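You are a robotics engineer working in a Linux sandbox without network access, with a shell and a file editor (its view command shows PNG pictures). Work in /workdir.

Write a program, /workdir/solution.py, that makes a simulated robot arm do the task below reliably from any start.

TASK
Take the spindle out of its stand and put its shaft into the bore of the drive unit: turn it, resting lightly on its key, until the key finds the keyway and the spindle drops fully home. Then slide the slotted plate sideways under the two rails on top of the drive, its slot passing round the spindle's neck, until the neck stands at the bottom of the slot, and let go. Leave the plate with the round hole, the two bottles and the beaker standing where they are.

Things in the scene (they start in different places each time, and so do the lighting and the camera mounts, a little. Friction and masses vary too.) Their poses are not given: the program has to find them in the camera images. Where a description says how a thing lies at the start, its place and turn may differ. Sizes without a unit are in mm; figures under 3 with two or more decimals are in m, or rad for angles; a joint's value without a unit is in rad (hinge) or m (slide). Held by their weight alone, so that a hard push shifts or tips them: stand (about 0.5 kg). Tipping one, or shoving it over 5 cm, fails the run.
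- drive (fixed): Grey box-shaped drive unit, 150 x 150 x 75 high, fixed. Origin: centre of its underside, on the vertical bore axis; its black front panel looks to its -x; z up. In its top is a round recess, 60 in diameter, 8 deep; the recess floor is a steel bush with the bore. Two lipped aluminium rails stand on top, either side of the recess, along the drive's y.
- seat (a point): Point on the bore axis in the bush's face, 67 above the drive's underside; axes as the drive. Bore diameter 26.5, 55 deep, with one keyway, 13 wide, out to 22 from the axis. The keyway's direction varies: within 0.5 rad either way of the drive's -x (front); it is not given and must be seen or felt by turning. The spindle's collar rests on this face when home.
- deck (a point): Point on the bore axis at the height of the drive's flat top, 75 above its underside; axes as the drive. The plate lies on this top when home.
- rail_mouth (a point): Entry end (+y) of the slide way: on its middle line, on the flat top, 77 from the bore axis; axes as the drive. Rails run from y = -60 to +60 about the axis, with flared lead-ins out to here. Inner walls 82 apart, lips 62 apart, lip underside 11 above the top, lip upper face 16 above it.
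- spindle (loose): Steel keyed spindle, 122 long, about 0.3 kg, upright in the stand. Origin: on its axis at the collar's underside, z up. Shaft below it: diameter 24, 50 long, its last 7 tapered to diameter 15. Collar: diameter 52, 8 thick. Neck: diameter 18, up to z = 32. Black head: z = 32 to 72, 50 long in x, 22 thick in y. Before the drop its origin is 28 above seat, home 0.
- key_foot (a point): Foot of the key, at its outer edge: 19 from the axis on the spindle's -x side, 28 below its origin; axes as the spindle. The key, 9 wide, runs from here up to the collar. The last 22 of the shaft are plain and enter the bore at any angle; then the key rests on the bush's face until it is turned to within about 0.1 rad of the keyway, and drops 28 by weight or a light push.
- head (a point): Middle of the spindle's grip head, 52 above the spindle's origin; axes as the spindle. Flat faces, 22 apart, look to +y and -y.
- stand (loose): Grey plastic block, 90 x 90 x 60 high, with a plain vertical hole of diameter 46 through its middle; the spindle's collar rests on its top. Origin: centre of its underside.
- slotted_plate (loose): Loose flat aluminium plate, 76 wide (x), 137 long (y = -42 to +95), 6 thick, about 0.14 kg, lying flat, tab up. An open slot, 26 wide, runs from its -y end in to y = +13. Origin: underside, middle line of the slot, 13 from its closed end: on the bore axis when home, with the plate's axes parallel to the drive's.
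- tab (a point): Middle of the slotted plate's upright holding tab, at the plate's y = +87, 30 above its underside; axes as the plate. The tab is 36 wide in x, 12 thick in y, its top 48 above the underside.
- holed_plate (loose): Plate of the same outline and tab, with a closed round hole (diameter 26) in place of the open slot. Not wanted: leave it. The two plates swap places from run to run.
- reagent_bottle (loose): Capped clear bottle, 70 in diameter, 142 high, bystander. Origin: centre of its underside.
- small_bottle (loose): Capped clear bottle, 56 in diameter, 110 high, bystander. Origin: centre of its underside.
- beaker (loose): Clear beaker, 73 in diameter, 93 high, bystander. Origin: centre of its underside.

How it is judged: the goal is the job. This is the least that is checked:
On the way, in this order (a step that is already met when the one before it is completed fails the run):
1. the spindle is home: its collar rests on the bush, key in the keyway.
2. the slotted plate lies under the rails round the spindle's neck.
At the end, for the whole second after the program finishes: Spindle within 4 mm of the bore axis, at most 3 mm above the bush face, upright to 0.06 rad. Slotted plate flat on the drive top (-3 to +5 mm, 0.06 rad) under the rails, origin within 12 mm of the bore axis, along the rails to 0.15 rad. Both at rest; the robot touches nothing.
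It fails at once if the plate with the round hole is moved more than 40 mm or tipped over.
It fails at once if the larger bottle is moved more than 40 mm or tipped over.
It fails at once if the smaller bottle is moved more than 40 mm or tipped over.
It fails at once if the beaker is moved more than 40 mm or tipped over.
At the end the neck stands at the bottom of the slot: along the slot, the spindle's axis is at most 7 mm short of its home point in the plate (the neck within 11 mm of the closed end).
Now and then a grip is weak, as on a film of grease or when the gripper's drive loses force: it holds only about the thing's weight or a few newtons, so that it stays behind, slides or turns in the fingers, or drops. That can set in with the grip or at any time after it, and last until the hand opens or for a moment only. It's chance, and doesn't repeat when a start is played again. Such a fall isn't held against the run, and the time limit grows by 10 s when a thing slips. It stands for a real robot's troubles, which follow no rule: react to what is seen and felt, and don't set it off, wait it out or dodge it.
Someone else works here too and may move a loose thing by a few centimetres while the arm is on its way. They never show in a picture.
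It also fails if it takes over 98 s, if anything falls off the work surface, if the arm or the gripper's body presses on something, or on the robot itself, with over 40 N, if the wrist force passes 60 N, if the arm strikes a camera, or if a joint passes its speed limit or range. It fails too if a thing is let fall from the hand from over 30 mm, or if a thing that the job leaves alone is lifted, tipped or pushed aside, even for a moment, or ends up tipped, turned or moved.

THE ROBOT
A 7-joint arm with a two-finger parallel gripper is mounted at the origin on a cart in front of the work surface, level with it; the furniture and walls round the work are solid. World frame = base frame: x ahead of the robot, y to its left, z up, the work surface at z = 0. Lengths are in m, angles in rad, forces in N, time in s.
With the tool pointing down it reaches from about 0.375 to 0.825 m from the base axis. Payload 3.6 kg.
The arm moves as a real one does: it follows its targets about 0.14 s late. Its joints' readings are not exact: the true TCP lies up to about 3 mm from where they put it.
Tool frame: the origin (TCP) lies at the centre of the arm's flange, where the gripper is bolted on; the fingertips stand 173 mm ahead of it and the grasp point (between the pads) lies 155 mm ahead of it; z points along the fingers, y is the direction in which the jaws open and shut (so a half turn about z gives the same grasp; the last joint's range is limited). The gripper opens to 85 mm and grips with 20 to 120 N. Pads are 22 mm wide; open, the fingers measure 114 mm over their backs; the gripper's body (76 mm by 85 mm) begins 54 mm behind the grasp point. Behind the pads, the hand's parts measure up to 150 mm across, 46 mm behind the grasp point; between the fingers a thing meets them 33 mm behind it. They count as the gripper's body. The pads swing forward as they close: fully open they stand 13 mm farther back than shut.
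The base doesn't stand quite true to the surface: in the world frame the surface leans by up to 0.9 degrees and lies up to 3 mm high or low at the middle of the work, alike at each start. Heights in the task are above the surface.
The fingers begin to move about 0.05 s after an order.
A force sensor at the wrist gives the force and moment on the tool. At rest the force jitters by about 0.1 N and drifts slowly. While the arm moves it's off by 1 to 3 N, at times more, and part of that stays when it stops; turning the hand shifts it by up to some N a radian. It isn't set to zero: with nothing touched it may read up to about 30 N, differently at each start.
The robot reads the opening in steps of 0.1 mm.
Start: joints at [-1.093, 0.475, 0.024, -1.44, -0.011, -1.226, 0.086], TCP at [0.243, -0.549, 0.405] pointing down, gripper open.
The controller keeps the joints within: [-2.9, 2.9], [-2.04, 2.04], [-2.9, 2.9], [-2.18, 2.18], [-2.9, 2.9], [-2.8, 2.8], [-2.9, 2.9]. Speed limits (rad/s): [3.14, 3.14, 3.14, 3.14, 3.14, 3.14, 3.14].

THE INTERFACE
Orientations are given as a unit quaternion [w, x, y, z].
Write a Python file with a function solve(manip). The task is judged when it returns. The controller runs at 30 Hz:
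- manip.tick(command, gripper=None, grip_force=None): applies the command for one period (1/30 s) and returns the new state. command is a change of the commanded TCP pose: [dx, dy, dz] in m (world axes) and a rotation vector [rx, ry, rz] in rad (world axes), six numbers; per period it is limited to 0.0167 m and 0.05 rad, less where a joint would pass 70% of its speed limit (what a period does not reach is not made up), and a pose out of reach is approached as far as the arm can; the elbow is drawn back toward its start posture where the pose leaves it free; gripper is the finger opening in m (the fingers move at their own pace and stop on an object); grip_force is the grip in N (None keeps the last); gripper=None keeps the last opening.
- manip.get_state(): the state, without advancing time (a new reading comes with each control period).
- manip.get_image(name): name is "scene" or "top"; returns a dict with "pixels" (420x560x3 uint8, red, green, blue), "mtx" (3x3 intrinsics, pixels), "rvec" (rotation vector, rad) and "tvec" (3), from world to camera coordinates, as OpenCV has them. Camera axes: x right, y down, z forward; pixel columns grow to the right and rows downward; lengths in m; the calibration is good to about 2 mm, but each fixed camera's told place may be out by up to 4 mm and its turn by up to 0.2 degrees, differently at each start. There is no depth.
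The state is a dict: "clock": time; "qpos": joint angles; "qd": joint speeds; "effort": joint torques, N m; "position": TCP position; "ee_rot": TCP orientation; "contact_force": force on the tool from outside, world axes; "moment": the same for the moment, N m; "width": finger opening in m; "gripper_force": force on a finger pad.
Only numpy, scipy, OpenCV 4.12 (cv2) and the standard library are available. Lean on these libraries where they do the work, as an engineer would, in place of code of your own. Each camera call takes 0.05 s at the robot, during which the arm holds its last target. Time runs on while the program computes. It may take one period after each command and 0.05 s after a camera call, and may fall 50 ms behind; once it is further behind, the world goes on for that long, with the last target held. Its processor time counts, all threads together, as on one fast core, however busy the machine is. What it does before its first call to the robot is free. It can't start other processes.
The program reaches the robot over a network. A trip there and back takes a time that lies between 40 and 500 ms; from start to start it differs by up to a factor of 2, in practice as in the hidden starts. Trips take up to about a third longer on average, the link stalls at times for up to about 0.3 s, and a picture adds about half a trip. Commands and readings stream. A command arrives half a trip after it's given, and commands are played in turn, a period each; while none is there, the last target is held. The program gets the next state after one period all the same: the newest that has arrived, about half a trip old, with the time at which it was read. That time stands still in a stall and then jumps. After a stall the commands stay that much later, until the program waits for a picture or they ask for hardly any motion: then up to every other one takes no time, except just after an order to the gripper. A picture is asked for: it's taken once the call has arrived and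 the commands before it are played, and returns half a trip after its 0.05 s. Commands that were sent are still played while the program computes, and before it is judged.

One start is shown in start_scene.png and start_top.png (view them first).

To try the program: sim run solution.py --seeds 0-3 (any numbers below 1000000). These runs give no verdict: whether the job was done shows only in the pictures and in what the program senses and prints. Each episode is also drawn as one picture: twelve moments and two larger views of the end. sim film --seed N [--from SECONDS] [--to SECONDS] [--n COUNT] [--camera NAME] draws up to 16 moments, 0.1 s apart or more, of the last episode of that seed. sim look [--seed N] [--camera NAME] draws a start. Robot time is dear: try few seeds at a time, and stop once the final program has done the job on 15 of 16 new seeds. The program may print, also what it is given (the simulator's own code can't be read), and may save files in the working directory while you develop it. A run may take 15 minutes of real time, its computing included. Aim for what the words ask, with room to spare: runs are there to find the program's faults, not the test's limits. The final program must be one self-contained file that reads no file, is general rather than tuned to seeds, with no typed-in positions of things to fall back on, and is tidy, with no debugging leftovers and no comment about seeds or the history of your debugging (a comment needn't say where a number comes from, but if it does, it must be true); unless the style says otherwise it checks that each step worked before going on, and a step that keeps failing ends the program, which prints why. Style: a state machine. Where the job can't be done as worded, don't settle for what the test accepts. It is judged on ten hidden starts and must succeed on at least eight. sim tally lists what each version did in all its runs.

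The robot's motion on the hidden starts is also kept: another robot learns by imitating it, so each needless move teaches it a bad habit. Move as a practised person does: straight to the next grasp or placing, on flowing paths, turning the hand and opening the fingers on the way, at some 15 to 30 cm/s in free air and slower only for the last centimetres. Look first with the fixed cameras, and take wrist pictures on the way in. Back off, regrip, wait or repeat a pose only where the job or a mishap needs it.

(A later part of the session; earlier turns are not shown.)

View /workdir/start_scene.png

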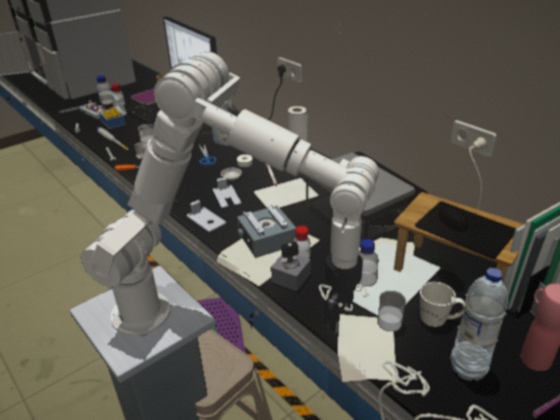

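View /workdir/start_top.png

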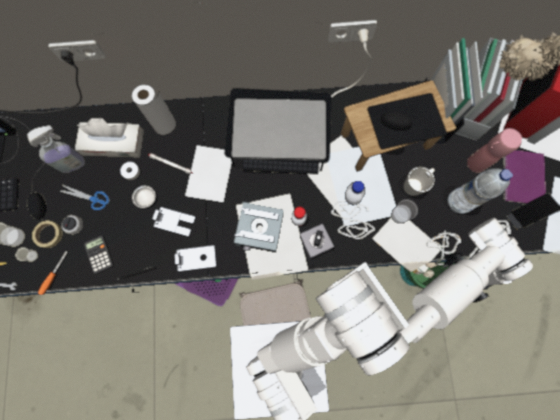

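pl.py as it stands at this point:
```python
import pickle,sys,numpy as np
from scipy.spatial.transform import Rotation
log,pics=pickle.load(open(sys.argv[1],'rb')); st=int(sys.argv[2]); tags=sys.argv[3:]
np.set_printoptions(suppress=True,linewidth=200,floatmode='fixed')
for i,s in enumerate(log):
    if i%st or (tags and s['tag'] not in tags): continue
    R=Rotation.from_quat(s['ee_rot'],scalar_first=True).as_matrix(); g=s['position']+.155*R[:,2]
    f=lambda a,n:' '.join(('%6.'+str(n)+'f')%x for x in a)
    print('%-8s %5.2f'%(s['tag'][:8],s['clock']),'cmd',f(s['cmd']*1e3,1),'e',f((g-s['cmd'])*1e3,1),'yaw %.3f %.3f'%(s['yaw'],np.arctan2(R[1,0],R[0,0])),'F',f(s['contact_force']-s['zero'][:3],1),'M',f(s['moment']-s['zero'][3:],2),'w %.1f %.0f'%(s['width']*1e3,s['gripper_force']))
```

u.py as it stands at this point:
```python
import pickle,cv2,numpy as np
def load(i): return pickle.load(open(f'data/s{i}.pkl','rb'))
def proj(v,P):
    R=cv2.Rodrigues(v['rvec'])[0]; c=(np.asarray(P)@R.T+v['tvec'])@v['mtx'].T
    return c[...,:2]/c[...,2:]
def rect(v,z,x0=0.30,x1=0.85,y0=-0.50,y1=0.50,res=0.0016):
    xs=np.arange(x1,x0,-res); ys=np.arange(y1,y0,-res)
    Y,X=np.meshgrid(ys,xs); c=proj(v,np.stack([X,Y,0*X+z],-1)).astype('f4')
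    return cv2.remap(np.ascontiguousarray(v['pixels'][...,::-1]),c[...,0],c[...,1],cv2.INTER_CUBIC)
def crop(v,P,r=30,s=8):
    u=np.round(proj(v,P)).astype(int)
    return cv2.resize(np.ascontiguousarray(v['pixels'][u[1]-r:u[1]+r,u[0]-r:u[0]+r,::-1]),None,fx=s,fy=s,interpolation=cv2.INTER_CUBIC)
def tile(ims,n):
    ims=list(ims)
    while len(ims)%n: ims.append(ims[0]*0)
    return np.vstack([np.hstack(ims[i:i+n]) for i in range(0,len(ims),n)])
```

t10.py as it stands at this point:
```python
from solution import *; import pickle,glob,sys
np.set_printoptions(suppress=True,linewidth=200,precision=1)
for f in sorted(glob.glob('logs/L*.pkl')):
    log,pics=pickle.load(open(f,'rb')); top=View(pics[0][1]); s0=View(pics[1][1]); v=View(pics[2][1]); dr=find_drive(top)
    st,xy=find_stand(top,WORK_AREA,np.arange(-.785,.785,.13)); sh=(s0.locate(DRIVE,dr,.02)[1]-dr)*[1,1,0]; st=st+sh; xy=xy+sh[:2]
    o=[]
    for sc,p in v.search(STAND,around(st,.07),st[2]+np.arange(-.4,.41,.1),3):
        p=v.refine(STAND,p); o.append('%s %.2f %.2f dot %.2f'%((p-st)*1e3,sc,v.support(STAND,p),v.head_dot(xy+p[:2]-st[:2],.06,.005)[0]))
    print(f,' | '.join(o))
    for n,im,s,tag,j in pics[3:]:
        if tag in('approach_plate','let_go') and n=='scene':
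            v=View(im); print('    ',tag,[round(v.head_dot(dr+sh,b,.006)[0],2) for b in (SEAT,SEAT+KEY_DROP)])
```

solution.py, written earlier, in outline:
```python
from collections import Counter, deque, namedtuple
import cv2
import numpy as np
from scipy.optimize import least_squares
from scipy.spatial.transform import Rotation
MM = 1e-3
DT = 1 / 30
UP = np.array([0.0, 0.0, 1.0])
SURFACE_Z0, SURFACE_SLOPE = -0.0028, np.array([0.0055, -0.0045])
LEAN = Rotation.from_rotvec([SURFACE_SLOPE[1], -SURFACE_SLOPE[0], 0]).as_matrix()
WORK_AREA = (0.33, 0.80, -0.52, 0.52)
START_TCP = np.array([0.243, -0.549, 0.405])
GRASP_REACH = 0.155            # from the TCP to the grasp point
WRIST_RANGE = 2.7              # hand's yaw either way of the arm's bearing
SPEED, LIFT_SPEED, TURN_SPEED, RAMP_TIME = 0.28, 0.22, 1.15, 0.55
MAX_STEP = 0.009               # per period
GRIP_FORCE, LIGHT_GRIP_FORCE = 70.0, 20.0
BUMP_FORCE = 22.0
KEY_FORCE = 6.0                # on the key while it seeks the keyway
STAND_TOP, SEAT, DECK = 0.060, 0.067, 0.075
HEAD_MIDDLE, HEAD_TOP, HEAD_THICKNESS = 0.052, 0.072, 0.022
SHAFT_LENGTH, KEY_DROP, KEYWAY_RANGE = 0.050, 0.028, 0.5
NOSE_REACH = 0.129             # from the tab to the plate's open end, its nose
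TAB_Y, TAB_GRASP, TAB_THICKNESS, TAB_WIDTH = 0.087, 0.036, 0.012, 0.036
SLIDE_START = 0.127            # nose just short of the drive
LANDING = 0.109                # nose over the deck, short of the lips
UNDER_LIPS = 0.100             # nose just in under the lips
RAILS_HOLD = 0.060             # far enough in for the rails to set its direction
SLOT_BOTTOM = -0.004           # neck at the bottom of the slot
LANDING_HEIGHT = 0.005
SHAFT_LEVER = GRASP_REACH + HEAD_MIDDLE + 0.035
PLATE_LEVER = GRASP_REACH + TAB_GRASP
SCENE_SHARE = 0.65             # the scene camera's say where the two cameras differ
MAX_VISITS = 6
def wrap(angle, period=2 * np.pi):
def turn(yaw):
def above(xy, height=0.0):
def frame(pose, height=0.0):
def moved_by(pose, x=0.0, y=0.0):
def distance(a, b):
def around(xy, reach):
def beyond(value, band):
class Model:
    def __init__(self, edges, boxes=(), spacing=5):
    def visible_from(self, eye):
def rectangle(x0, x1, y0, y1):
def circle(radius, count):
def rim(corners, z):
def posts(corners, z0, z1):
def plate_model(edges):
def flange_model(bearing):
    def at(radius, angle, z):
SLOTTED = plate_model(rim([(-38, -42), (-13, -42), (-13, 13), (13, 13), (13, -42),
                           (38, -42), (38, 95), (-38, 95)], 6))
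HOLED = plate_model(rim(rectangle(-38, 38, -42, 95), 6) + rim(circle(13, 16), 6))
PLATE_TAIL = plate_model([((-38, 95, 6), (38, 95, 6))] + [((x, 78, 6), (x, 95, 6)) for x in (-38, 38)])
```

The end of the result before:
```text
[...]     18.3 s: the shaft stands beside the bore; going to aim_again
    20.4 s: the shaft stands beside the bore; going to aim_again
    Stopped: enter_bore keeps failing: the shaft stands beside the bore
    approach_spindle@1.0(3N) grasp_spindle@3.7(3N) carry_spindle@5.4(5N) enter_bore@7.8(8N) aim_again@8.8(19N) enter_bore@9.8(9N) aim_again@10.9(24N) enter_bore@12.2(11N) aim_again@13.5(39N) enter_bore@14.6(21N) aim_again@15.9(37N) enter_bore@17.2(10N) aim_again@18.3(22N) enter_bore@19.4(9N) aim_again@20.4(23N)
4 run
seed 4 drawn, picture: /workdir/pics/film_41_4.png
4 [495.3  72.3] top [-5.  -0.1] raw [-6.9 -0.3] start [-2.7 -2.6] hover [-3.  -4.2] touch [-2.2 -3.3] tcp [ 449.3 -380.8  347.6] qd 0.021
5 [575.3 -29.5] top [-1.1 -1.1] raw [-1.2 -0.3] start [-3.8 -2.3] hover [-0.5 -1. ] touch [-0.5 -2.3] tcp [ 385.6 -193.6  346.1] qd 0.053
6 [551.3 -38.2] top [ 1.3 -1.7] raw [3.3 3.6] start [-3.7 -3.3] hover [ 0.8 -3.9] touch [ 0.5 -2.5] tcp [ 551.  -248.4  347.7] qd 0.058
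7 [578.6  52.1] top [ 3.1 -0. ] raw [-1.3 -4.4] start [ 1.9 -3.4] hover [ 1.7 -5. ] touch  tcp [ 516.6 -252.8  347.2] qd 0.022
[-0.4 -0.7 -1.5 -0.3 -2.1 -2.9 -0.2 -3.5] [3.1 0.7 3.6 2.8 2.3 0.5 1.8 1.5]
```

```bash
cd /workdir; python3 pl.py logs/L4.pkl 4 | awk '$2>15.3 && $2<16.5 || $2>26 && $2<36.9' | cut -c1-150; echo; python3 pl.py logs/L7.pkl 3 | awk '$2>5 && $2<6 || $2>7.7 && $2<9.3 || $2>12.2 && $2<14' | cut -c1-150; python3 - <<'E'
from u import *
ims=[]
for k in (4,5,6,7):
    log,pics=pickle.load(open(f'logs/L{k}.pkl','rb')); d=above=pics[2][4]['drive']
    P=[p for p in pics if p[3]=='let_go'][:1]+pics[-2:]
    if k==7: P=[pics[0]]+P
    for n,im,s,tag,j in P: ims.append(crop(im,[d[0],d[1]+.03,.1],36,6))
cv2.imwrite('a.png',tile([(255*(i/255)**.7).astype('u1') for i in ims],4))
E
```

View /workdir/a.png

```text
seat_spi 15.45 cmd  491.6   70.1  130.2 e    1.2   -1.3    7.7 yaw -0.706 -0.713 F    0.2    1.7    1.1 M   0.29  -0.07   0.01 w 21.2 73
seat_spi 15.57 cmd  491.6   70.1  126.2 e    0.9   -0.9    7.9 yaw -0.706 -0.712 F    1.0    0.8    0.4 M   0.13  -0.31   0.01 w 21.2 73
seat_spi 15.72 cmd  491.6   70.1  122.3 e    0.8   -0.8    7.6 yaw -0.706 -0.712 F    1.7    0.6    0.7 M   0.17  -0.52   0.01 w 21.2 73
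seat_spi 15.85 cmd  491.6   70.1  120.0 e    0.7   -1.0    5.8 yaw -0.706 -0.713 F    2.4    1.0    1.0 M   0.22  -0.70   0.01 w 21.2 73
seat_spi 15.97 cmd  491.7   70.1  119.1 e    0.6   -1.0    3.2 yaw -0.706 -0.713 F    3.0    1.4    0.5 M   0.27  -0.88   0.01 w 21.2 73
seat_spi 16.12 cmd  491.8   70.1  118.8 e    0.5   -0.7    2.9 yaw -0.706 -0.712 F   -1.6    1.4   21.6 M  -0.09  -0.13  -0.07 w 21.2 76
seat_spi 16.24 cmd  491.8   70.1  121.8 e    0.5   -0.4   -0.1 yaw -0.706 -0.706 F   -1.9   -0.5   23.1 M  -0.61  -0.26  -0.09 w 21.2 76
seat_spi 16.38 cmd  491.8   70.1  121.8 e    0.6   -0.4   -0.4 yaw -0.706 -0.706 F   -0.0   -1.5    6.9 M  -0.10  -0.02   0.00 w 22.5 0
land_pla 26.19 cmd  542.4  259.2  109.4 e   -0.9    0.4    2.0 yaw 2.886 2.881 F    2.7    0.2    0.3 M  -0.01  -0.52   0.28 w 10.9 72
land_pla 26.32 cmd  542.6  259.2  108.5 e   -0.9    0.4    1.8 yaw 2.886 2.881 F    2.0    0.2    0.3 M   0.00  -0.43   0.23 w 10.9 72
land_pla 26.46 cmd  542.7  259.1  107.5 e   -0.8    0.4    1.9 yaw 2.886 2.881 F    1.0    0.3    2.1 M  -0.19  -0.28   0.17 w 10.9 72
slide_pl 26.59 cmd  542.7  258.6  110.3 e   -0.5    1.0   -1.5 yaw 2.886 2.881 F    1.0    0.7    5.5 M  -0.49  -0.05   0.09 w 10.9 72
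slide_pl 26.73 cmd  542.3  256.7  110.4 e   -0.4    3.1   -2.2 yaw 2.886 2.885 F    0.1    0.4    7.3 M  -0.78   0.05   0.06 w 10.9 73
slide_pl 26.84 cmd  541.7  254.6  110.6 e    0.2    5.1   -2.2 yaw 2.886 2.885 F    0.2    0.3    6.0 M  -0.66   0.02   0.08 w 10.9 73
slide_pl 26.99 cmd  541.2  252.6  110.7 e    0.6    7.0   -2.0 yaw 2.886 2.885 F    0.8    1.5    7.4 M  -0.55  -0.09   0.08 w 10.9 73
slide_pl 27.11 cmd  540.8  250.8  110.9 e    0.7    8.7   -2.2 yaw 2.886 2.888 F    1.1    1.3    7.3 M  -0.57  -0.09   0.09 w 10.9 73
slide_pl 27.25 cmd  540.4  248.9  111.1 e    0.5   10.5   -2.4 yaw 2.886 2.892 F    1.9    1.5    7.2 M  -0.49  -0.12   0.13 w 10.9 73
slide_pl 27.40 cmd  540.0  247.0  111.2 e    1.0   11.1   -2.2 yaw 2.886 2.892 F    1.9    1.7    5.7 M  -0.35  -0.19   0.17 w 10.9 73
slide_pl 27.52 cmd  539.6  245.3  111.4 e    1.3    9.5   -1.8 yaw 2.886 2.891 F    3.5    1.1    3.6 M  -0.06  -0.58   0.32 w 10.9 72
slide_pl 27.65 cmd  539.6  244.0  111.4 e    1.6    8.5   -0.9 yaw 2.886 2.886 F    6.4    4.7    2.5 M   0.73  -1.27   0.43 w 10.9 72
slide_pl 27.80 cmd  539.8  242.9  111.4 e    1.3    9.2   -0.3 yaw 2.886 2.885 F    8.1    7.9    2.8 M   1.31  -1.61   0.43 w 10.9 73
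slide_pl 27.92 cmd  542.7  252.7  111.4 e   -1.5   -0.8    0.1 yaw 2.886 2.886 F    9.1   10.0    3.4 M   1.69  -1.73   0.36 w 10.9 72
slide_pl 28.06 cmd  543.3  252.5  111.4 e   -2.1   -0.9    0.2 yaw 2.886 2.887 F   10.3   12.7    4.9 M   2.11  -1.92   0.31 w 10.9 73
slide_pl 28.19 cmd  544.0  252.4  111.5 e   -3.1    0.1    0.6 yaw 2.886 2.887 F    4.6    1.6   -0.8 M   0.35  -1.10   0.48 w 10.9 72
slide_pl 28.32 cmd  544.4  252.2  111.5 e   -2.8    0.9    0.5 yaw 2.886 2.885 F    2.9   -0.8    0.0 M  -0.05  -0.62   0.36 w 10.9 72
slide_pl 28.46 cmd  544.7  252.2  111.5 e   -1.4   -0.7    0.1 yaw 2.886 2.876 F    1.4    0.3    0.1 M   0.08  -0.30   0.12 w 10.9 72
slide_pl 28.58 cmd  544.8  252.1  111.5 e   -0.1   -1.6   -0.2 yaw 2.886 2.871 F    0.4    2.1    0.2 M   0.46  -0.13  -0.12 w 10.9 72
slide_pl 28.71 cmd  544.3  250.3  111.5 e   -0.3    1.1   -0.6 yaw 2.886 2.877 F   -0.3   -0.1    0.2 M  -0.01   0.00  -0.00 w 10.9 72
slide_pl 28.86 cmd  543.6  247.7  111.5 e    0.7    4.0   -0.6 yaw 2.886 2.879 F   -0.1    0.1    0.1 M   0.00  -0.00   0.00 w 10.9 72
slide_pl 28.99 cmd  543.0  245.1  111.5 e    1.5    5.5   -0.5 yaw 2.886 2.879 F   -0.5    0.3   -0.0 M   0.00   0.00  -0.00 w 10.9 72
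slide_pl 29.12 cmd  542.3  242.6  111.5 e    2.8    6.7   -0.4 yaw 2.886 2.880 F    0.3    0.5    0.2 M   0.02  -0.04   0.00 w 10.9 72
slide_pl 29.26 cmd  541.6  239.8  111.5 e    2.2    6.7   -1.9 yaw 2.886 2.881 F   -0.5   -0.1    1.5 M  -0.19  -0.01   0.01 w 10.9 72
slide_pl 29.40 cmd  540.4  235.5  111.5 e    2.1    8.2   -1.7 yaw 2.886 2.884 F   -0.1   -0.1    0.5 M  -0.05  -0.01  -0.00 w 10.9 72
slide_pl 29.52 cmd  538.9  229.5  111.5 e    2.7   11.9   -1.2 yaw 2.886 2.883 F   -0.4   -0.4   -0.2 M  -0.01   0.00  -0.00 w 10.9 72
slide_pl 29.66 cmd  536.8  221.7  111.6 e    3.4   16.8   -0.8 yaw 2.886 2.884 F    0.2    0.1   -0.4 M   0.00  -0.03   0.02 w 10.9 72
slide_pl 29.79 cmd  534.5  212.7  111.6 e    4.4   20.5   -0.5 yaw 2.886 2.884 F    0.7   -0.2    0.4 M   0.00  -0.05   0.02 w 10.9 72
slide_pl 29.93 cmd  532.1  203.7  111.6 e    5.0   21.8   -0.4 yaw 2.886 2.883 F   -0.0   -0.2    0.1 M  -0.00   0.00  -0.00 w 10.9 72
slide_pl 30.04 cmd  529.6  194.0  111.6 e    5.8   23.5   -0.4 yaw 2.886 2.882 F   -0.3   -0.5    0.5 M  -0.00   0.01  -0.00 w 10.9 72
slide_pl 30.19 cmd  527.1  184.4  111.7 e    5.8   22.7   -0.3 yaw 2.886 2.881 F   -0.1   -0.2    0.3 M  -0.00   0.00  -0.00 w 10.9 72
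slide_pl 30.32 cmd  524.6  174.8  111.7 e    5.9   22.9   -0.3 yaw 2.886 2.881 F   -0.4    0.6   -0.6 M  -0.01   0.01   0.00 w 10.9 72
slide_pl 30.45 cmd  522.1  165.3  111.7 e    6.0   23.5   -0.3 yaw 2.886 2.881 F    0.4   -0.1   -0.3 M   0.00   0.00   0.00 w 10.9 72
slide_pl 30.59 cmd  520.5  159.1  111.7 e    5.0   19.5   -0.3 yaw 2.886 2.881 F    0.1   -0.1    0.6 M  -0.01  -0.00   0.00 w 10.9 72
slide_pl 30.73 cmd  519.6  156.0  111.8 e    3.3   13.1   -0.3 yaw 2.886 2.881 F   -0.3    0.2    0.3 M  -0.02   0.00   0.00 w 10.9 72
slide_pl 30.84 cmd  519.2  154.3  111.8 e    2.0    8.1   -0.3 yaw 2.886 2.881 F   -0.6    0.0    0.6 M  -0.03   0.01   0.01 w 10.9 72
slide_pl 30.99 cmd  518.9  153.0  111.8 e    1.0    4.5   -0.3 yaw 2.886 2.881 F   -0.6   -0.1   -0.3 M  -0.02   0.01  -0.01 w 10.9 72
slide_pl 31.12 cmd  518.5  151.8  111.8 e    0.8    3.7   -0.3 yaw 2.886 2.881 F   -0.1   -0.2    0.1 M  -0.01  -0.00   0.00 w 10.9 72
slide_pl 31.26 cmd  518.2  150.5  111.8 e    0.7    3.5   -0.4 yaw 2.886 2.882 F   -0.2   -0.4    0.1 M  -0.01  -0.00  -0.01 w 10.9 72
slide_pl 31.39 cmd  517.9  149.2  111.8 e    0.7    3.5   -0.4 yaw 2.886 2.882 F   -0.3   -0.2    0.0 M  -0.01   0.00  -0.01 w 10.9 72
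slide_pl 31.52 cmd  517.5  147.9  111.8 e    0.7    3.5   -0.3 yaw 2.886 2.881 F   -0.4   -0.1    0.2 M  -0.01   0.00  -0.00 w 10.9 72
slide_pl 31.65 cmd  517.2  146.6  111.8 e    0.7    3.5   -0.3 yaw 2.886 2.881 F   -0.5    0.1    0.3 M  -0.01   0.01  -0.00 w 10.9 72
slide_pl 31.78 cmd  516.8  145.3  111.8 e    0.7    3.5   -0.3 yaw 2.886 2.881 F   -0.4   -0.0   -0.2 M  -0.01   0.00  -0.00 w 10.9 72
slide_pl 31.91 cmd  516.5  144.0  111.8 e    0.8    3.8   -0.3 yaw 2.886 2.882 F   -0.3    0.3   -0.2 M   0.12  -0.04  -0.00 w 10.9 72
slide_pl 32.05 cmd  516.2  142.8  111.8 e    0.5    5.2   -0.3 yaw 2.886 2.885 F    0.6    0.6    0.1 M   0.17  -0.17   0.06 w 10.9 72
slide_pl 32.19 cmd  515.9  141.8  111.8 e    0.1    6.4   -0.2 yaw 2.886 2.888 F    1.5    0.6   -0.1 M   0.17  -0.39   0.13 w 10.9 72
let_go   32.31 cmd  517.7  148.4  111.8 e   -1.5   -0.8    0.0 yaw 2.886 2.886 F    2.0    6.0    0.9 M   1.18  -0.44   0.07 w 10.9 72
let_go   32.46 cmd  517.7  148.4  111.8 e   -1.4   -1.1    0.2 yaw 2.886 2.886 F    2.3    9.1    1.6 M   1.74  -0.50   0.02 w 10.9 72
let_go   32.59 cmd  517.7  148.4  111.8 e   -2.2   -1.4    0.2 yaw 2.886 2.884 F   -1.5    0.7    0.2 M   0.16  -0.02   0.01 w 14.4 1
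let_go   32.73 cmd  517.7  148.4  113.0 e   -2.2   -2.8   -0.2 yaw 2.886 2.877 F    0.3    0.0    1.6 M  -0.06   0.01  -0.00 w 34.2 0
let_go   32.86 cmd  517.7  148.4  122.4 e   -0.5   -3.9   -9.9 yaw 2.886 2.874 F   -0.8    0.2    1.3 M  -0.05   0.04  -0.01 w 37.9 0
let_go   32.99 cmd  517.7  148.4  143.6 e    0.1   -2.6  -30.9 yaw 2.886 2.876 F   -0.3   -0.1    1.5 M  -0.06   0.01  -0.01 w 37.9 0
let_go   33.12 cmd  517.7  148.4  166.8 e   -0.8   -1.4  -51.1 yaw 2.886 2.878 F   -0.4   -0.4    0.3 M  -0.06   0.03  -0.01 w 37.9 0
let_go   33.26 cmd  517.7  148.4  179.2 e   -0.5   -0.3  -45.5 yaw 2.886 2.880 F    0.1   -0.9    1.5 M  -0.05   0.02  -0.00 w 37.9 0
let_go   33.39 cmd  517.7  148.4  181.7 e    0.1    0.4  -25.3 yaw 2.886 2.881 F   -0.3   -1.0    1.1 M  -0.06   0.02  -0.00 w 37.9 0
approach 33.84 cmd  517.3  151.1  181.5 e    0.1   -2.3   -0.7 yaw 2.886 2.881 F    0.0   -0.1    1.4 M  -0.07   0.03  -0.01 w 37.9 0
approach 33.84 cmd  516.0  160.8  176.4 e    1.4  -12.0    4.5 yaw 2.886 2.881 F    0.0   -0.1    1.4 M  -0.07   0.03  -0.01 w 37.9 0
grasp_pl 34.12 cmd  515.9  161.7  175.2 e    1.6  -12.2    6.1 yaw 2.886 2.881 F    0.1    0.2    0.0 M  -0.00  -0.00   0.00 w 37.9 0
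grasp_pl 34.25 cmd  515.9  161.7  172.4 e    1.5  -11.4    9.0 yaw 2.886 2.881 F   -0.1   -0.1    0.1 M  -0.02  -0.01  -0.00 w 37.9 0
grasp_pl 34.39 cmd  515.9  161.7  162.0 e    0.8   -4.6   18.7 yaw 2.886 2.880 F   -0.6   -0.3    0.1 M   0.01  -0.02   0.01 w 37.9 0
grasp_pl 34.52 cmd  515.9  161.7  145.1 e    0.6    1.2   33.1 yaw 2.886 2.884 F   -0.1   -0.2    0.4 M   0.01   0.00  -0.00 w 37.9 0
grasp_pl 34.64 cmd  515.9  161.7  127.4 e    0.8    4.3   47.5 yaw 2.886 2.888 F   -0.2    1.0    0.4 M   0.06   0.02   0.01 w 37.9 0
grasp_pl 34.77 cmd  515.9  161.7  115.0 e    0.8    2.1   49.8 yaw 2.886 2.885 F   -0.7    0.4   -0.1 M  -0.00   0.01  -0.00 w 37.9 0
grasp_pl 34.92 cmd  515.9  161.7  110.7 e    0.9   -0.3   37.1 yaw 2.886 2.880 F   -0.4   -0.1   -0.0 M   0.01   0.00   0.00 w 37.9 0
grasp_pl 35.04 cmd  515.9  161.7  110.3 e    0.6   -0.9   21.0 yaw 2.886 2.879 F    0.4    0.5    0.1 M   0.01  -0.00  -0.00 w 37.9 0
grasp_pl 35.18 cmd  515.9  161.7  110.3 e    0.4   -1.2    6.9 yaw 2.886 2.878 F   -0.4    0.1   -0.1 M  -0.00   0.01  -0.00 w 37.9 0
grasp_pl 35.32 cmd  515.9  161.7  110.3 e    0.2   -0.6    1.2 yaw 2.886 2.880 F    0.0    0.0   -0.6 M  -0.00  -0.01  -0.00 w 37.9 0
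grasp_pl 35.44 cmd  515.9  161.7  110.3 e   -0.2   -0.3    0.1 yaw 2.886 2.881 F   -0.3   -0.8    0.3 M  -0.09   0.02   0.00 w 27.1 0
slide_pl 35.59 cmd  515.9  161.7  110.3 e    0.8    0.5    0.1 yaw 2.886 2.882 F    0.4    0.7    4.4 M  -0.01   0.13   0.08 w 10.9 72
slide_pl 35.72 cmd  514.9  158.1  110.3 e    1.8    4.1    0.0 yaw 2.886 2.883 F    1.1   -0.1    4.8 M  -0.15   0.03   0.10 w 10.9 72
slide_pl 35.86 cmd  514.4  156.1  110.4 e    2.3    6.1   -0.0 yaw 2.886 2.882 F    1.1    0.1    4.4 M  -0.16   0.03   0.14 w 10.9 72
slide_pl 35.98 cmd  514.1  154.9  110.5 e    2.4    7.2   -0.2 yaw 2.886 2.884 F    2.0    1.3   12.3 M   0.06  -0.03   0.04 w 10.9 73
slide_pl 36.12 cmd  513.8  153.7  110.9 e    2.2    8.3   -0.7 yaw 2.886 2.889 F    2.4    2.6   18.5 M   0.17   0.00  -0.02 w 10.9 74
slide_pl 36.26 cmd  513.4  152.5  111.4 e    1.9    9.3   -1.2 yaw 2.886 2.895 F    2.7    3.3   20.0 M   0.29  -0.04   0.03 w 10.9 74
slide_pl 36.38 cmd  513.1  151.3  111.9 e    1.9    9.4   -1.7 yaw 2.886 2.895 F    3.3    2.7   17.8 M   0.28  -0.18   0.04 w 10.9 74
slide_pl 36.52 cmd  512.9  150.2  112.5 e    1.8    8.9   -2.2 yaw 2.886 2.895 F    3.9    2.2   14.0 M   0.26  -0.39   0.06 w 10.9 73
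slide_pl 36.65 cmd  512.7  149.4  112.9 e    1.5    8.3   -2.6 yaw 2.886 2.895 F    4.7    1.7   10.9 M   0.23  -0.58   0.08 w 10.9 73
slide_pl 36.78 cmd  512.6  148.7  113.2 e    1.2    7.2   -2.9 yaw 2.886 2.894 F    4.8    1.4    8.2 M   0.19  -0.61   0.08 w 10.9 72

grasp_sp  5.08 cmd  506.1 -248.1  113.1 e   -0.4   -0.3    0.7 yaw -0.355 -0.361 F    0.4    0.3    0.2 M  -0.02  -0.01  -0.00 w 52.0 0
grasp_sp  5.18 cmd  506.1 -248.1  113.1 e   -0.6   -0.0   -0.1 yaw -0.355 -0.360 F    0.6   -0.1   -0.3 M   0.00  -0.01   0.01 w 49.5 0
grasp_sp  5.28 cmd  506.1 -248.1  113.1 e   -0.9    0.3   -0.5 yaw -0.355 -0.360 F    0.4   -0.1   -0.1 M  -0.00  -0.00   0.00 w 36.3 0
grasp_sp  5.38 cmd  506.1 -248.1  113.1 e   -1.3    0.4   -0.7 yaw -0.355 -0.360 F   -1.5    0.3    2.2 M   0.19   0.33   0.02 w 21.2 69
carry_sp  5.47 cmd  506.1 -248.1  113.3 e   -0.9    0.3   -0.8 yaw -0.355 -0.360 F    0.4   -0.4    3.9 M  -0.06   0.06   0.00 w 21.2 69
carry_sp  5.58 cmd  506.1 -248.1  115.6 e   -0.9    0.3   -3.2 yaw -0.355 -0.360 F    0.1   -0.7    2.5 M  -0.14   0.08   0.00 w 21.2 69
carry_sp  5.67 cmd  506.1 -248.1  123.8 e   -0.8    0.4  -11.4 yaw -0.355 -0.360 F    0.3   -0.7    2.0 M  -0.12   0.07  -0.00 w 21.2 69
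carry_sp  5.78 cmd  506.1 -248.1  139.1 e   -0.6    0.6  -26.6 yaw -0.355 -0.360 F    0.5    0.1   -1.2 M  -0.05   0.02   0.01 w 21.2 69
carry_sp  5.88 cmd  506.1 -248.1  159.0 e   -0.9    1.2  -45.6 yaw -0.355 -0.359 F    0.6    0.2   -2.4 M   0.02   0.02   0.01 w 21.2 69
carry_sp  5.98 cmd  506.5 -246.5  178.9 e   -1.9   -0.3  -60.0 yaw -0.357 -0.359 F   -0.2   -0.6   -3.3 M   0.01   0.05  -0.00 w 21.2 69
enter_bo  7.78 cmd  580.8   48.8  174.2 e    1.4    2.7   23.4 yaw -0.615 -0.616 F    0.6   -0.9    0.2 M  -0.07  -0.02  -0.00 w 21.2 69
enter_bo  7.88 cmd  580.8   48.8  173.3 e    1.5    1.4   12.2 yaw -0.615 -0.617 F   -0.4   -0.3   -0.4 M  -0.06   0.01  -0.00 w 21.2 69
enter_bo  7.98 cmd  580.8   48.8  172.4 e   -0.3   -1.0    5.3 yaw -0.615 -0.621 F   -1.9   -1.4   -0.1 M  -0.09   0.19  -0.01 w 21.2 69
enter_bo  8.07 cmd  580.8   48.8  171.5 e    0.2   -3.4    3.7 yaw -0.615 -0.625 F   -0.3   -0.8   -0.1 M  -0.08  -0.00   0.00 w 21.2 69
enter_bo  8.18 cmd  580.8   48.8  170.6 e    0.3   -3.9    3.2 yaw -0.615 -0.626 F    0.1   -0.0   -0.5 M   0.00  -0.03   0.00 w 21.2 69
enter_bo  8.28 cmd  580.8   48.8  169.7 e    0.2   -1.7    2.9 yaw -0.615 -0.622 F    0.5    0.1   -0.1 M   0.03  -0.02  -0.01 w 21.2 69
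enter_bo  8.38 cmd  580.8   48.8  168.8 e    0.0   -0.7    2.8 yaw -0.615 -0.621 F    0.7    0.2   -0.1 M   0.03  -0.03  -0.01 w 21.2 69
enter_bo  8.48 cmd  580.8   48.8  167.9 e   -0.0   -0.1    2.7 yaw -0.615 -0.620 F    0.5    0.2   -0.1 M   0.03  -0.03  -0.00 w 21.2 69
enter_bo  8.56 cmd  580.8   48.8  167.0 e   -0.1    0.2    2.9 yaw -0.615 -0.619 F    0.7    0.2    0.0 M   0.03  -0.03   0.00 w 21.2 69
enter_bo  8.68 cmd  580.8   48.8  166.1 e   -0.1    0.4    2.6 yaw -0.615 -0.619 F    0.3    0.1   -0.2 M   0.03  -0.03  -0.00 w 21.2 69
enter_bo  8.78 cmd  580.8   48.8  165.0 e    0.2    0.4    3.6 yaw -0.615 -0.620 F   -0.9    0.4    7.7 M   0.04   0.22  -0.01 w 21.2 69
aim_agai  8.88 cmd  580.8   48.8  168.8 e    0.5    0.3   -0.3 yaw -0.615 -0.622 F   -1.9    0.5   13.9 M   0.02   0.42  -0.02 w 21.2 70
aim_agai  8.96 cmd  580.8   48.8  171.0 e    0.8    0.3   -2.5 yaw -0.615 -0.621 F   -2.4    0.7   17.8 M  -0.04   0.56  -0.03 w 21.2 71
aim_agai  9.07 cmd  580.8   48.8  173.9 e    0.9    0.4   -5.4 yaw -0.615 -0.621 F   -2.1    0.7   19.1 M  -0.10   0.41  -0.02 w 21.2 71
aim_agai  9.18 cmd  580.8   48.8  174.5 e    0.8    0.4   -6.0 yaw -0.615 -0.621 F    0.2    0.6   16.0 M  -0.07  -0.13  -0.00 w 21.2 71
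aim_agai  9.28 cmd  580.9   48.9  174.5 e    0.7    0.3   -6.0 yaw -0.615 -0.621 F    1.0    0.2    8.2 M  -0.06  -0.38   0.01 w 21.2 70
enter_bo 12.25 cmd  577.3   43.9  173.6 e    5.5    7.1    1.6 yaw -0.615 -0.617 F    0.3   -0.0    0.3 M   0.01  -0.01  -0.00 w 21.2 69
enter_bo 12.38 cmd  577.3   43.9  172.7 e    1.8    3.3    2.0 yaw -0.615 -0.618 F   -0.4   -0.0    0.0 M  -0.02   0.00   0.00 w 21.2 69
enter_bo 12.47 cmd  577.3   43.9  171.8 e    0.5    1.7    2.7 yaw -0.615 -0.619 F   -0.5   -0.5    0.1 M  -0.01   0.00   0.01 w 21.2 69
enter_bo 12.57 cmd  577.3   43.9  170.9 e    0.0    0.8    3.5 yaw -0.615 -0.619 F    0.1    0.1   -0.0 M   0.01  -0.01   0.00 w 21.2 69
enter_bo 12.68 cmd  577.3   43.9  170.0 e   -0.1    0.5    4.0 yaw -0.615 -0.619 F    0.5    0.6   -0.2 M   0.02  -0.02   0.01 w 21.2 69
enter_bo 12.78 cmd  577.3   43.9  169.1 e   -0.1    0.3    4.6 yaw -0.615 -0.619 F    0.3    0.3   -0.2 M   0.01  -0.01   0.00 w 21.2 69
enter_bo 12.88 cmd  577.3   43.9  168.2 e    0.0    0.1    5.2 yaw -0.615 -0.620 F    0.2    0.5    0.3 M   0.01  -0.02   0.00 w 21.2 69
enter_bo 12.97 cmd  577.3   43.9  167.3 e    0.1   -0.1    5.8 yaw -0.615 -0.620 F    0.2    0.6   -0.0 M   0.01  -0.01   0.00 w 21.2 69
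enter_bo 13.07 cmd  577.3   43.9  166.4 e    0.2   -0.2    6.2 yaw -0.615 -0.620 F    0.4    0.3    0.2 M   0.02  -0.02  -0.00 w 21.2 69
enter_bo 13.17 cmd  577.3   43.9  165.4 e    0.1   -0.4    5.9 yaw -0.615 -0.621 F    0.2    0.4    0.3 M   0.01  -0.01  -0.00 w 21.2 69
enter_bo 13.28 cmd  577.3   43.9  164.1 e    0.0   -0.5    5.4 yaw -0.615 -0.621 F    0.6    0.1   -0.1 M   0.01  -0.02  -0.00 w 21.2 69
enter_bo 13.38 cmd  577.3   43.9  162.4 e    0.2   -0.2    6.3 yaw -0.615 -0.622 F   -1.0    0.3    7.1 M  -0.01   0.22  -0.02 w 21.2 69
aim_agai 13.48 cmd  577.3   43.9  168.6 e    0.5   -0.2   -0.0 yaw -0.615 -0.623 F   -2.1    0.2   13.4 M  -0.08   0.44  -0.02 w 21.2 70
aim_agai 13.58 cmd  577.3   43.9  169.3 e    1.0   -0.2   -0.8 yaw -0.615 -0.623 F   -2.5    0.4   18.5 M  -0.10   0.59  -0.03 w 21.2 71
aim_agai 13.68 cmd  577.3   43.9  172.2 e    1.2   -0.2   -3.7 yaw -0.615 -0.623 F   -4.5    0.4   26.1 M  -0.11   0.96  -0.05 w 21.2 72
aim_agai 13.78 cmd  577.3   43.9  174.4 e    1.5    0.1   -6.0 yaw -0.615 -0.618 F   -7.6    1.3   35.0 M   0.04   1.62  -0.09 w 21.2 73
aim_agai 13.86 cmd  577.4   43.9  174.6 e    1.4    0.7   -6.3 yaw -0.615 -0.616 F   -8.2   -0.9   32.7 M  -0.83   1.43  -0.12 w 21.2 73
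aim_agai 13.97 cmd  577.5   43.9  174.6 e    1.2    1.0   -6.2 yaw -0.615 -0.615 F   -0.0   -1.2   22.4 M  -0.62  -0.24  -0.04 w 21.2 72
```

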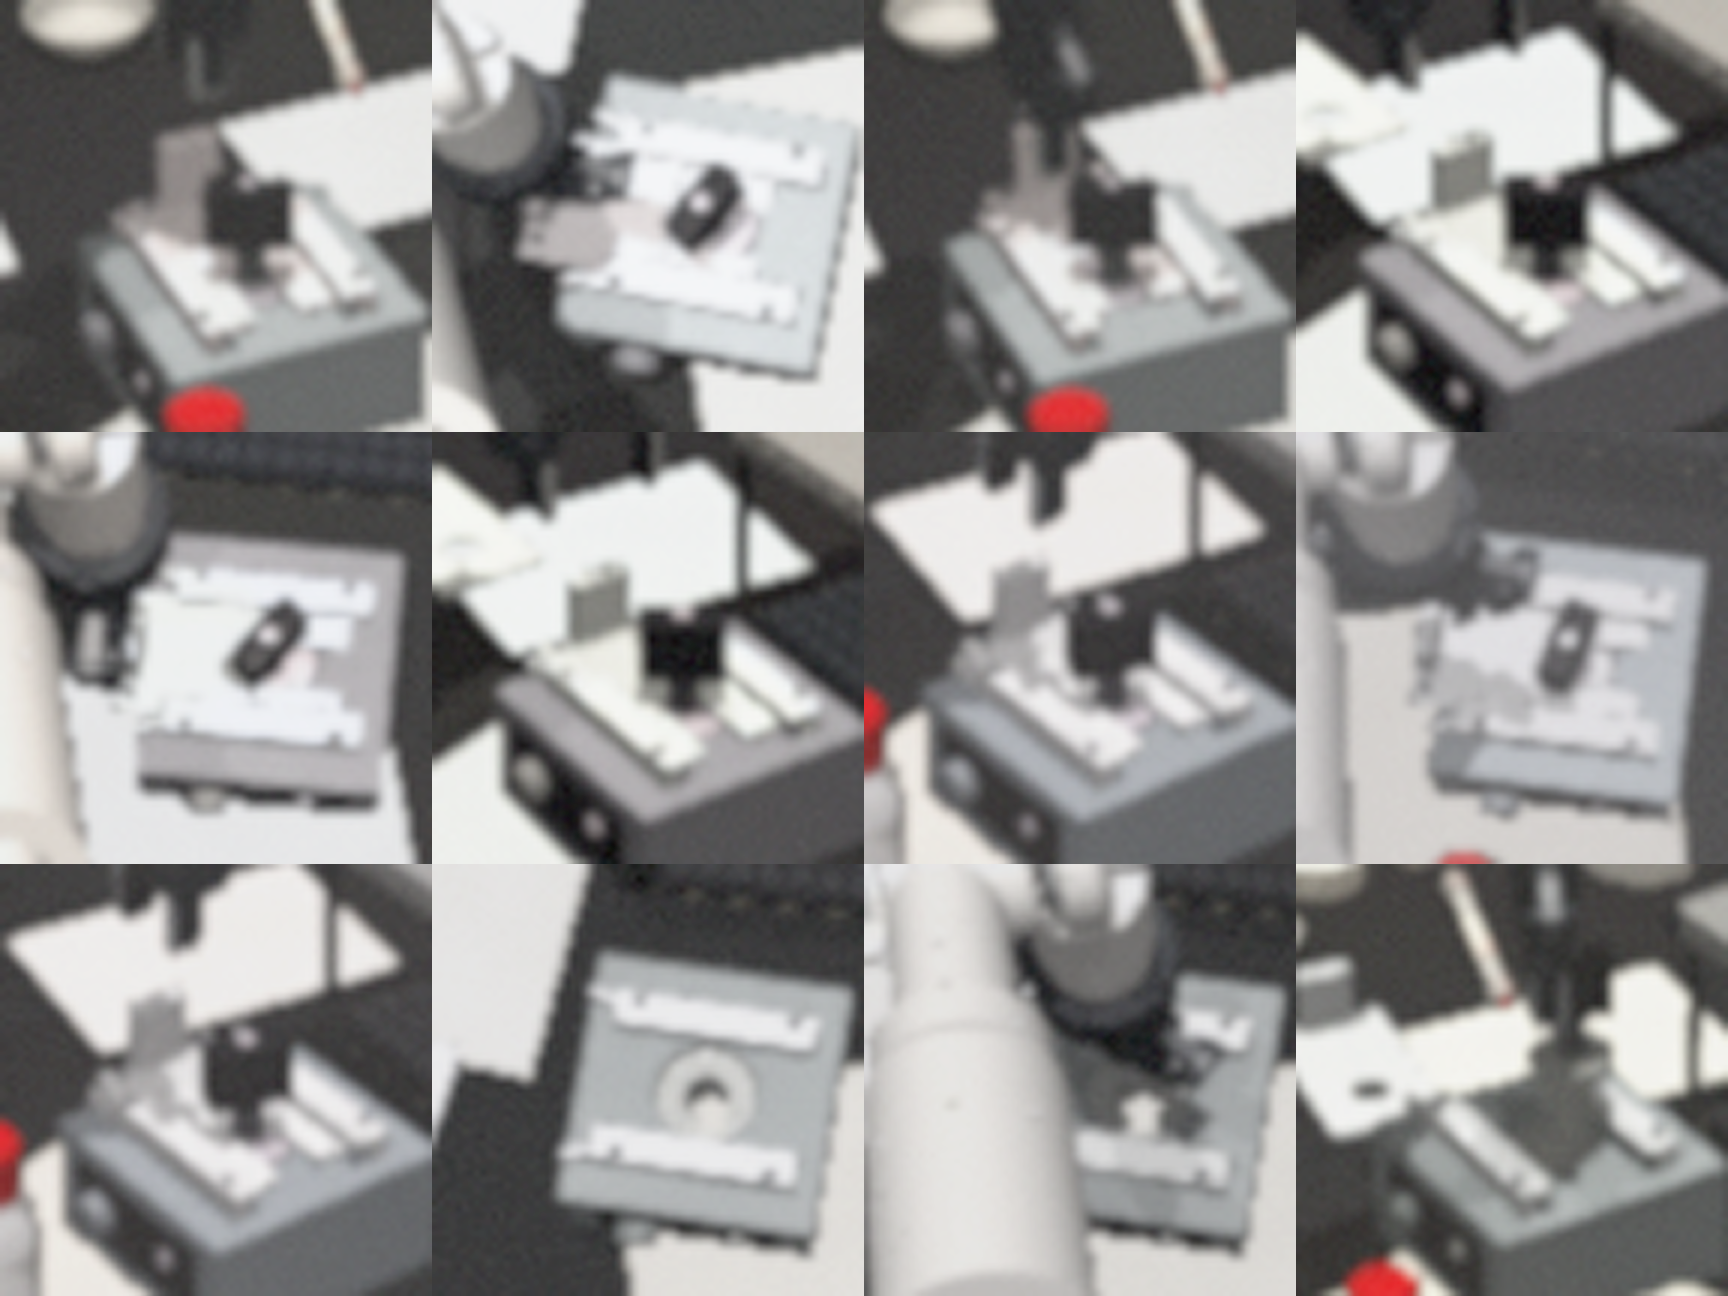

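```bash
cd /workdir; cat > t10.py <<'E'
from u import crop,tile; from solution import *; import pickle,glob,sys
np.set_printoptions(suppress=True,linewidth=200,precision=1); ims=[]
for f in sorted(glob.glob('logs/L*.pkl')):
    log,pics=pickle.load(open(f,'rb')); top=View(pics[0][1]); s0=View(pics[1][1]); v=View(pics[2][1]); dr=find_drive(top)
    st,xy=find_stand(top,WORK_AREA,np.arange(-.785,.785,.13)); st0=st.copy(); sh=(s0.locate(DRIVE,dr,.02)[1]-dr)*[1,1,0]; st=st+sh; xy=xy+sh[:2]
    o=[]
    for sc,p in v.search(STAND,around(st,.07),st[2]+np.arange(-.4,.41,.1),3):
        p=v.refine(STAND,p); o.append('%s %.2f %.2f dot %.2f'%((p-st)*1e3,sc,v.support(STAND,p),v.head_dot(xy+p[:2]-st[:2],.06,.005)[0]))
    d=v.head_dot(xy,.06,.006); print(f,(xy-st[:2])*1e3,'dot %.2f'%d[0],(d[1]-xy)*1e3,' | '.join(o))
    if f.endswith('L7.pkl'):
      for vv,im,p in ((top,pics[0][1],st0),(v,pics[2][1],st)):
        c=above(p,.06); u0=np.round(vv.project(c)).astype(int)-35; I=(255*(crop(im,c,35,8)/255)**.6).astype('u1'); R,t=frame(p)
        for q in vv.project(STAND.points@R.T+t): cv2.circle(I,tuple(np.round((q-u0+.5)*8).astype(int)),1,(0,0,255),-1)
        ims.append(I)
    q=np.array([abs(s['qd']) for s in log]); i=q.max(1).argmax(); print('   qd',q[i],log[i]['tag'],log[i]['clock'],'q7',max(abs(s['qpos'][6]) for s in log))
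cv2.imwrite('a.png',tile(ims,2))
E
python3 t10.py; python3 pl.py logs/L5.pkl 4 | awk '$2>23.9 && $2<27' | cut -c1-150; python3 pl.py logs/L4.pkl 3 | awk '$2>4.3 && $2<5.9' | cut -c1-150
```

View /workdir/a.png

```text
logs/L0.pkl [ 0.5 -1.9] dot 0.46 [ 0. -2.] [ 0.8 -0.1 12.4] 0.51 0.45 dot 0.47 | [   4.7   22.1 -367.6] 0.38 0.18 dot 0.03 | [  46.2   65.2 -335.5] 0.37 0.21 dot -0.04
   qd [0.5 0.1 0.1 0.1 0.  0.1 0.7] approach_plate 18.85 q7 0.9865287480012822
logs/L1.pkl [-2.3  1. ] dot 0.84 [2. 0.] [-1.  -1.1 -0.4] 0.58 0.58 dot 0.86 | [-46.9  -8.1  63. ] 0.38 0.30 dot -0.01 | [40.4 52.1 49.4] 0.36 0.25 dot 0.01
   qd [0.3 0.2 0.1 0.3 0.1 0.1 1.2] approach_plate 15.25 q7 2.4822680546910187
logs/L2.pkl [0.2 1.6] dot 0.48 [0. 0.] [  0.6  -1.  -16.2] 0.40 0.41 dot 0.48 | [ -11.6  -49.  -100.8] 0.32 0.24 dot 0.04 | [49.9 42.4 47.9] 0.31 0.23 dot 0.03
   qd [0.6 0.  0.2 0.1 0.1 0.1 1.4] approach_plate 21.3167 q7 1.8904437614088552
logs/L3.pkl [-0.6  0.2] dot 0.22 [0. 2.] [ 0.2  0.8 34.2] 0.68 0.52 dot 0.22 | [-52.1 -11.3 151. ] 0.47 0.31 dot -0.01 | [  2.1 -25.3 -25.3] 0.46 0.26 dot 0.00
   qd [0.5 0.2 0.  0.3 0.  0.2 0.8] carry_spindle 7.975 q7 1.3501907299090405
logs/L4.pkl [0.  1.4] dot 0.46 [8. 3.] [ 4.4  1.3 54.8] 0.68 0.51 dot 0.46 | [ -18.2  -42.6 -174.5] 0.44 0.19 dot -0.07 | [  29.8   38.3 -269.3] 0.32 0.22 dot -0.01
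   qd [0.1 0.  0.1 0.1 0.1 0.  1.1] carry_plate 23.2583 q7 2.5451424039546846
logs/L5.pkl [-1.8  3.3] dot 0.48 [ 0. -3.] [ 0.1 -0.8  4.1] 0.75 0.60 dot 0.47 | [-27.    0.3  45.3] 0.45 0.37 dot 0.00 | [-62.    1.3  61.6] 0.37 0.33 dot 0.00
   qd [0.  0.1 0.1 0.2 0.1 0.1 1. ] carry_plate 21.9917 q7 1.9916237638079313
logs/L6.pkl [-2.2  1.4] dot 0.59 [1. 2.] [  0.7   1.3 -14. ] 0.66 0.54 dot 0.60 | [ -1.4  29.7 -12.3] 0.35 0.30 dot -0.04 | [ 27.5   7.2 191.9] 0.33 0.17 dot -0.05
   qd [0.4 0.1 0.2 0.2 0.1 0.1 1.3] approach_plate 16.8333 q7 2.138121179909292
logs/L7.pkl [-13.8   4.9] dot 0.29 [3. 4.] [-11.5   8.3 -19.1] 0.48 0.46 dot -0.05 | [ -34.8  -35.7 -217.9] 0.41 0.19 dot -0.14 | [ -57.1  -66.7 -143.3] 0.32 0.25 dot -0.08
   qd [0.5 0.  0.  0.1 0.  0.  0.8] carry_spindle 7.0333 q7 0.8131121556614246
land_pla 23.95 cmd  599.4  163.6  111.4 e   -0.1    0.4    1.5 yaw -1.700 -1.704 F   -0.3   -0.4    0.2 M  -0.02   0.01  -0.00 w 34.8 70
land_pla 24.09 cmd  599.4  163.6  110.5 e   -0.1    0.4    1.4 yaw -1.700 -1.704 F   -0.0   -0.3    0.1 M  -0.02   0.02  -0.00 w 34.8 70
land_pla 24.23 cmd  599.4  163.6  109.6 e   -0.1    0.4    1.4 yaw -1.700 -1.704 F   -0.2   -0.2   -0.0 M  -0.02   0.02  -0.01 w 34.8 70
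land_pla 24.34 cmd  599.4  163.6  108.6 e   -0.1    0.4    1.6 yaw -1.700 -1.704 F   -0.2    0.2    1.3 M  -0.10   0.01  -0.00 w 34.8 70
slide_pl 24.50 cmd  599.4  163.6  110.9 e    0.2    0.4   -1.4 yaw -1.700 -1.706 F   -0.3    0.5    3.2 M  -0.28   0.00  -0.01 w 34.8 70
slide_pl 24.62 cmd  599.1  161.1  111.0 e    0.4    3.0   -2.0 yaw -1.700 -1.705 F   -0.1    0.5    4.8 M  -0.47  -0.02  -0.01 w 34.8 70
slide_pl 24.77 cmd  598.8  158.8  111.0 e    0.4    4.8   -1.0 yaw -1.700 -1.703 F    0.0    0.5    2.0 M  -0.16  -0.02   0.01 w 34.8 70
slide_pl 24.88 cmd  598.5  156.3  111.0 e    0.5    5.6   -0.8 yaw -1.700 -1.703 F    0.3   -0.0    1.3 M  -0.10  -0.01   0.00 w 34.8 70
slide_pl 25.03 cmd  598.1  153.8  111.1 e    0.3    4.8   -0.7 yaw -1.700 -1.704 F    0.1    0.1    0.9 M  -0.05  -0.01   0.00 w 34.8 70
slide_pl 25.17 cmd  597.8  151.3  111.1 e    0.6    6.4   -0.3 yaw -1.700 -1.704 F    1.5    1.6    0.5 M   0.36  -0.21   0.00 w 34.8 70
slide_pl 25.29 cmd  597.6  149.2  111.1 e   -0.6    9.3   -0.5 yaw -1.700 -1.695 F    1.2    1.9    0.0 M   0.22  -0.32   0.19 w 34.8 70
slide_pl 25.43 cmd  597.3  147.5  111.1 e    0.5    9.9    0.1 yaw -1.699 -1.701 F    3.9    8.5    1.9 M   1.52  -0.67   0.00 w 34.8 70
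slide_pl 25.56 cmd  598.7  158.5  111.0 e   -0.9   -1.4    0.5 yaw -1.698 -1.701 F    4.3   11.7    3.1 M   2.07  -0.72  -0.11 w 34.8 70
slide_pl 25.68 cmd  598.7  158.5  111.0 e   -1.0   -1.1    0.4 yaw -1.697 -1.700 F    3.0    4.9    0.7 M   0.95  -0.46   0.02 w 34.8 70
slide_pl 25.83 cmd  598.7  158.5  111.0 e   -1.5   -0.0    0.6 yaw -1.695 -1.698 F    1.7   -0.2   -0.1 M   0.03  -0.39   0.23 w 34.8 70
slide_pl 25.96 cmd  598.7  158.5  111.0 e   -1.2    0.4    0.5 yaw -1.694 -1.700 F    0.9   -0.1    0.1 M  -0.00  -0.16   0.10 w 34.8 70
slide_pl 26.09 cmd  598.7  158.5  111.0 e   -0.8   -0.0    0.1 yaw -1.694 -1.700 F   -0.3   -0.1    0.2 M   0.00   0.00   0.00 w 34.8 70
slide_pl 26.23 cmd  598.7  157.8  111.0 e   -0.0   -0.1   -0.2 yaw -1.694 -1.704 F    0.4    1.1    0.3 M   0.23  -0.01  -0.05 w 34.8 70
slide_pl 26.37 cmd  598.3  155.3  111.1 e    0.6    2.5   -0.5 yaw -1.694 -1.702 F    0.2    0.3    0.0 M   0.02   0.01  -0.00 w 34.8 70
slide_pl 26.49 cmd  598.0  152.7  111.1 e    1.5    4.7   -0.7 yaw -1.694 -1.700 F    0.5    0.3    0.6 M  -0.03   0.00  -0.01 w 34.8 70
slide_pl 26.63 cmd  597.7  150.2  111.1 e    1.3    5.0   -1.2 yaw -1.694 -1.697 F    0.2    0.5    1.8 M  -0.15  -0.04   0.02 w 34.8 70
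slide_pl 26.76 cmd  597.4  147.7  111.1 e    0.9    5.2   -0.9 yaw -1.694 -1.697 F    0.1    0.1    1.3 M  -0.09  -0.02   0.02 w 34.8 70
slide_pl 26.90 cmd  596.9  143.9  111.1 e    0.8    6.2   -0.7 yaw -1.694 -1.698 F    0.2    0.4    0.7 M  -0.03  -0.00   0.01 w 34.8 70
grasp_sp  4.31 cmd  452.3 -384.6  113.4 e    0.0    0.3   -0.1 yaw -0.691 -0.695 F    0.2   -0.8   -0.8 M  -0.02   0.02  -0.00 w 52.0 0
grasp_sp  4.42 cmd  452.3 -384.6  113.4 e   -0.2    0.4   -0.2 yaw -0.691 -0.695 F    0.3   -0.8   -1.0 M  -0.03   0.02  -0.01 w 46.2 0
grasp_sp  4.51 cmd  452.3 -384.6  113.4 e   -0.4    0.5   -0.5 yaw -0.691 -0.695 F    0.7   -0.6   -1.2 M  -0.03   0.01  -0.00 w 32.5 0
grasp_sp  4.60 cmd  452.3 -384.6  113.4 e   -0.3    0.7   -0.4 yaw -0.691 -0.695 F    0.8    0.5    8.1 M   0.15  -0.18  -0.01 w 22.1 66
carry_sp  4.70 cmd  452.3 -384.6  113.6 e   -0.4    0.7   -0.5 yaw -0.691 -0.696 F    1.9   -1.3    3.8 M  -0.12  -0.22  -0.00 w 22.1 66
carry_sp  4.81 cmd  452.3 -384.6  116.0 e   -0.6    0.9   -3.0 yaw -0.691 -0.696 F    1.3   -0.8    4.1 M  -0.03  -0.22  -0.01 w 21.2 73
carry_sp  4.91 cmd  452.3 -384.6  124.1 e   -1.0    1.2  -11.8 yaw -0.691 -0.696 F    1.2   -0.9    0.1 M  -0.05  -0.11  -0.01 w 21.7 20
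carry_sp  5.01 cmd  452.3 -384.6  139.2 e   -1.0    1.2  -27.1 yaw -0.691 -0.696 F    0.4    0.2   -0.5 M   0.04  -0.01  -0.01 w 21.7 19
carry_sp  5.12 cmd  452.3 -384.6  159.0 e   -1.0    1.1  -46.7 yaw -0.691 -0.696 F    0.7   -0.4   -3.1 M   0.02  -0.01  -0.01 w 21.7 19
carry_sp  5.22 cmd  452.5 -382.9  178.8 e   -1.1   -0.6  -65.5 yaw -0.691 -0.695 F    1.0   -0.4   -3.1 M   0.02  -0.04  -0.01 w 21.7 18
carry_sp  5.28 cmd  453.1 -375.2  194.0 e   -1.8   -8.3  -78.4 yaw -0.691 -0.695 F    0.6   -0.3   -3.4 M   0.03  -0.03  -0.01 w 21.7 17
carry_sp  5.41 cmd  454.6 -358.1  202.1 e   -2.9  -25.7  -71.3 yaw -0.692 -0.695 F    0.5   -0.2   -3.0 M   0.05  -0.05  -0.01 w 21.7 10
carry_sp  5.51 cmd  456.7 -333.4  204.5 e   -4.7  -50.7  -55.4 yaw -0.692 -0.695 F    0.6   -0.1   -2.8 M  -0.00  -0.01  -0.01 w 21.1 18
recover_  5.61 cmd  459.1 -305.8  204.7 e   -7.1  -78.0  -35.9 yaw -0.693 -0.696 F    1.2   -0.7   -0.7 M  -0.04  -0.00  -0.01 w 6.2 0
recover_  5.70 cmd  459.1 -305.8  204.7 e   -9.0  -76.0  -20.4 yaw -0.693 -0.703 F    1.4   -1.5    0.3 M  -0.04  -0.03  -0.01 w 0.0 0
recover_  5.80 cmd  459.1 -305.8  204.7 e   -8.6  -65.5   -7.1 yaw -0.693 -0.709 F    0.4   -1.6    1.1 M  -0.08   0.04  -0.01 w 0.0 0
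```

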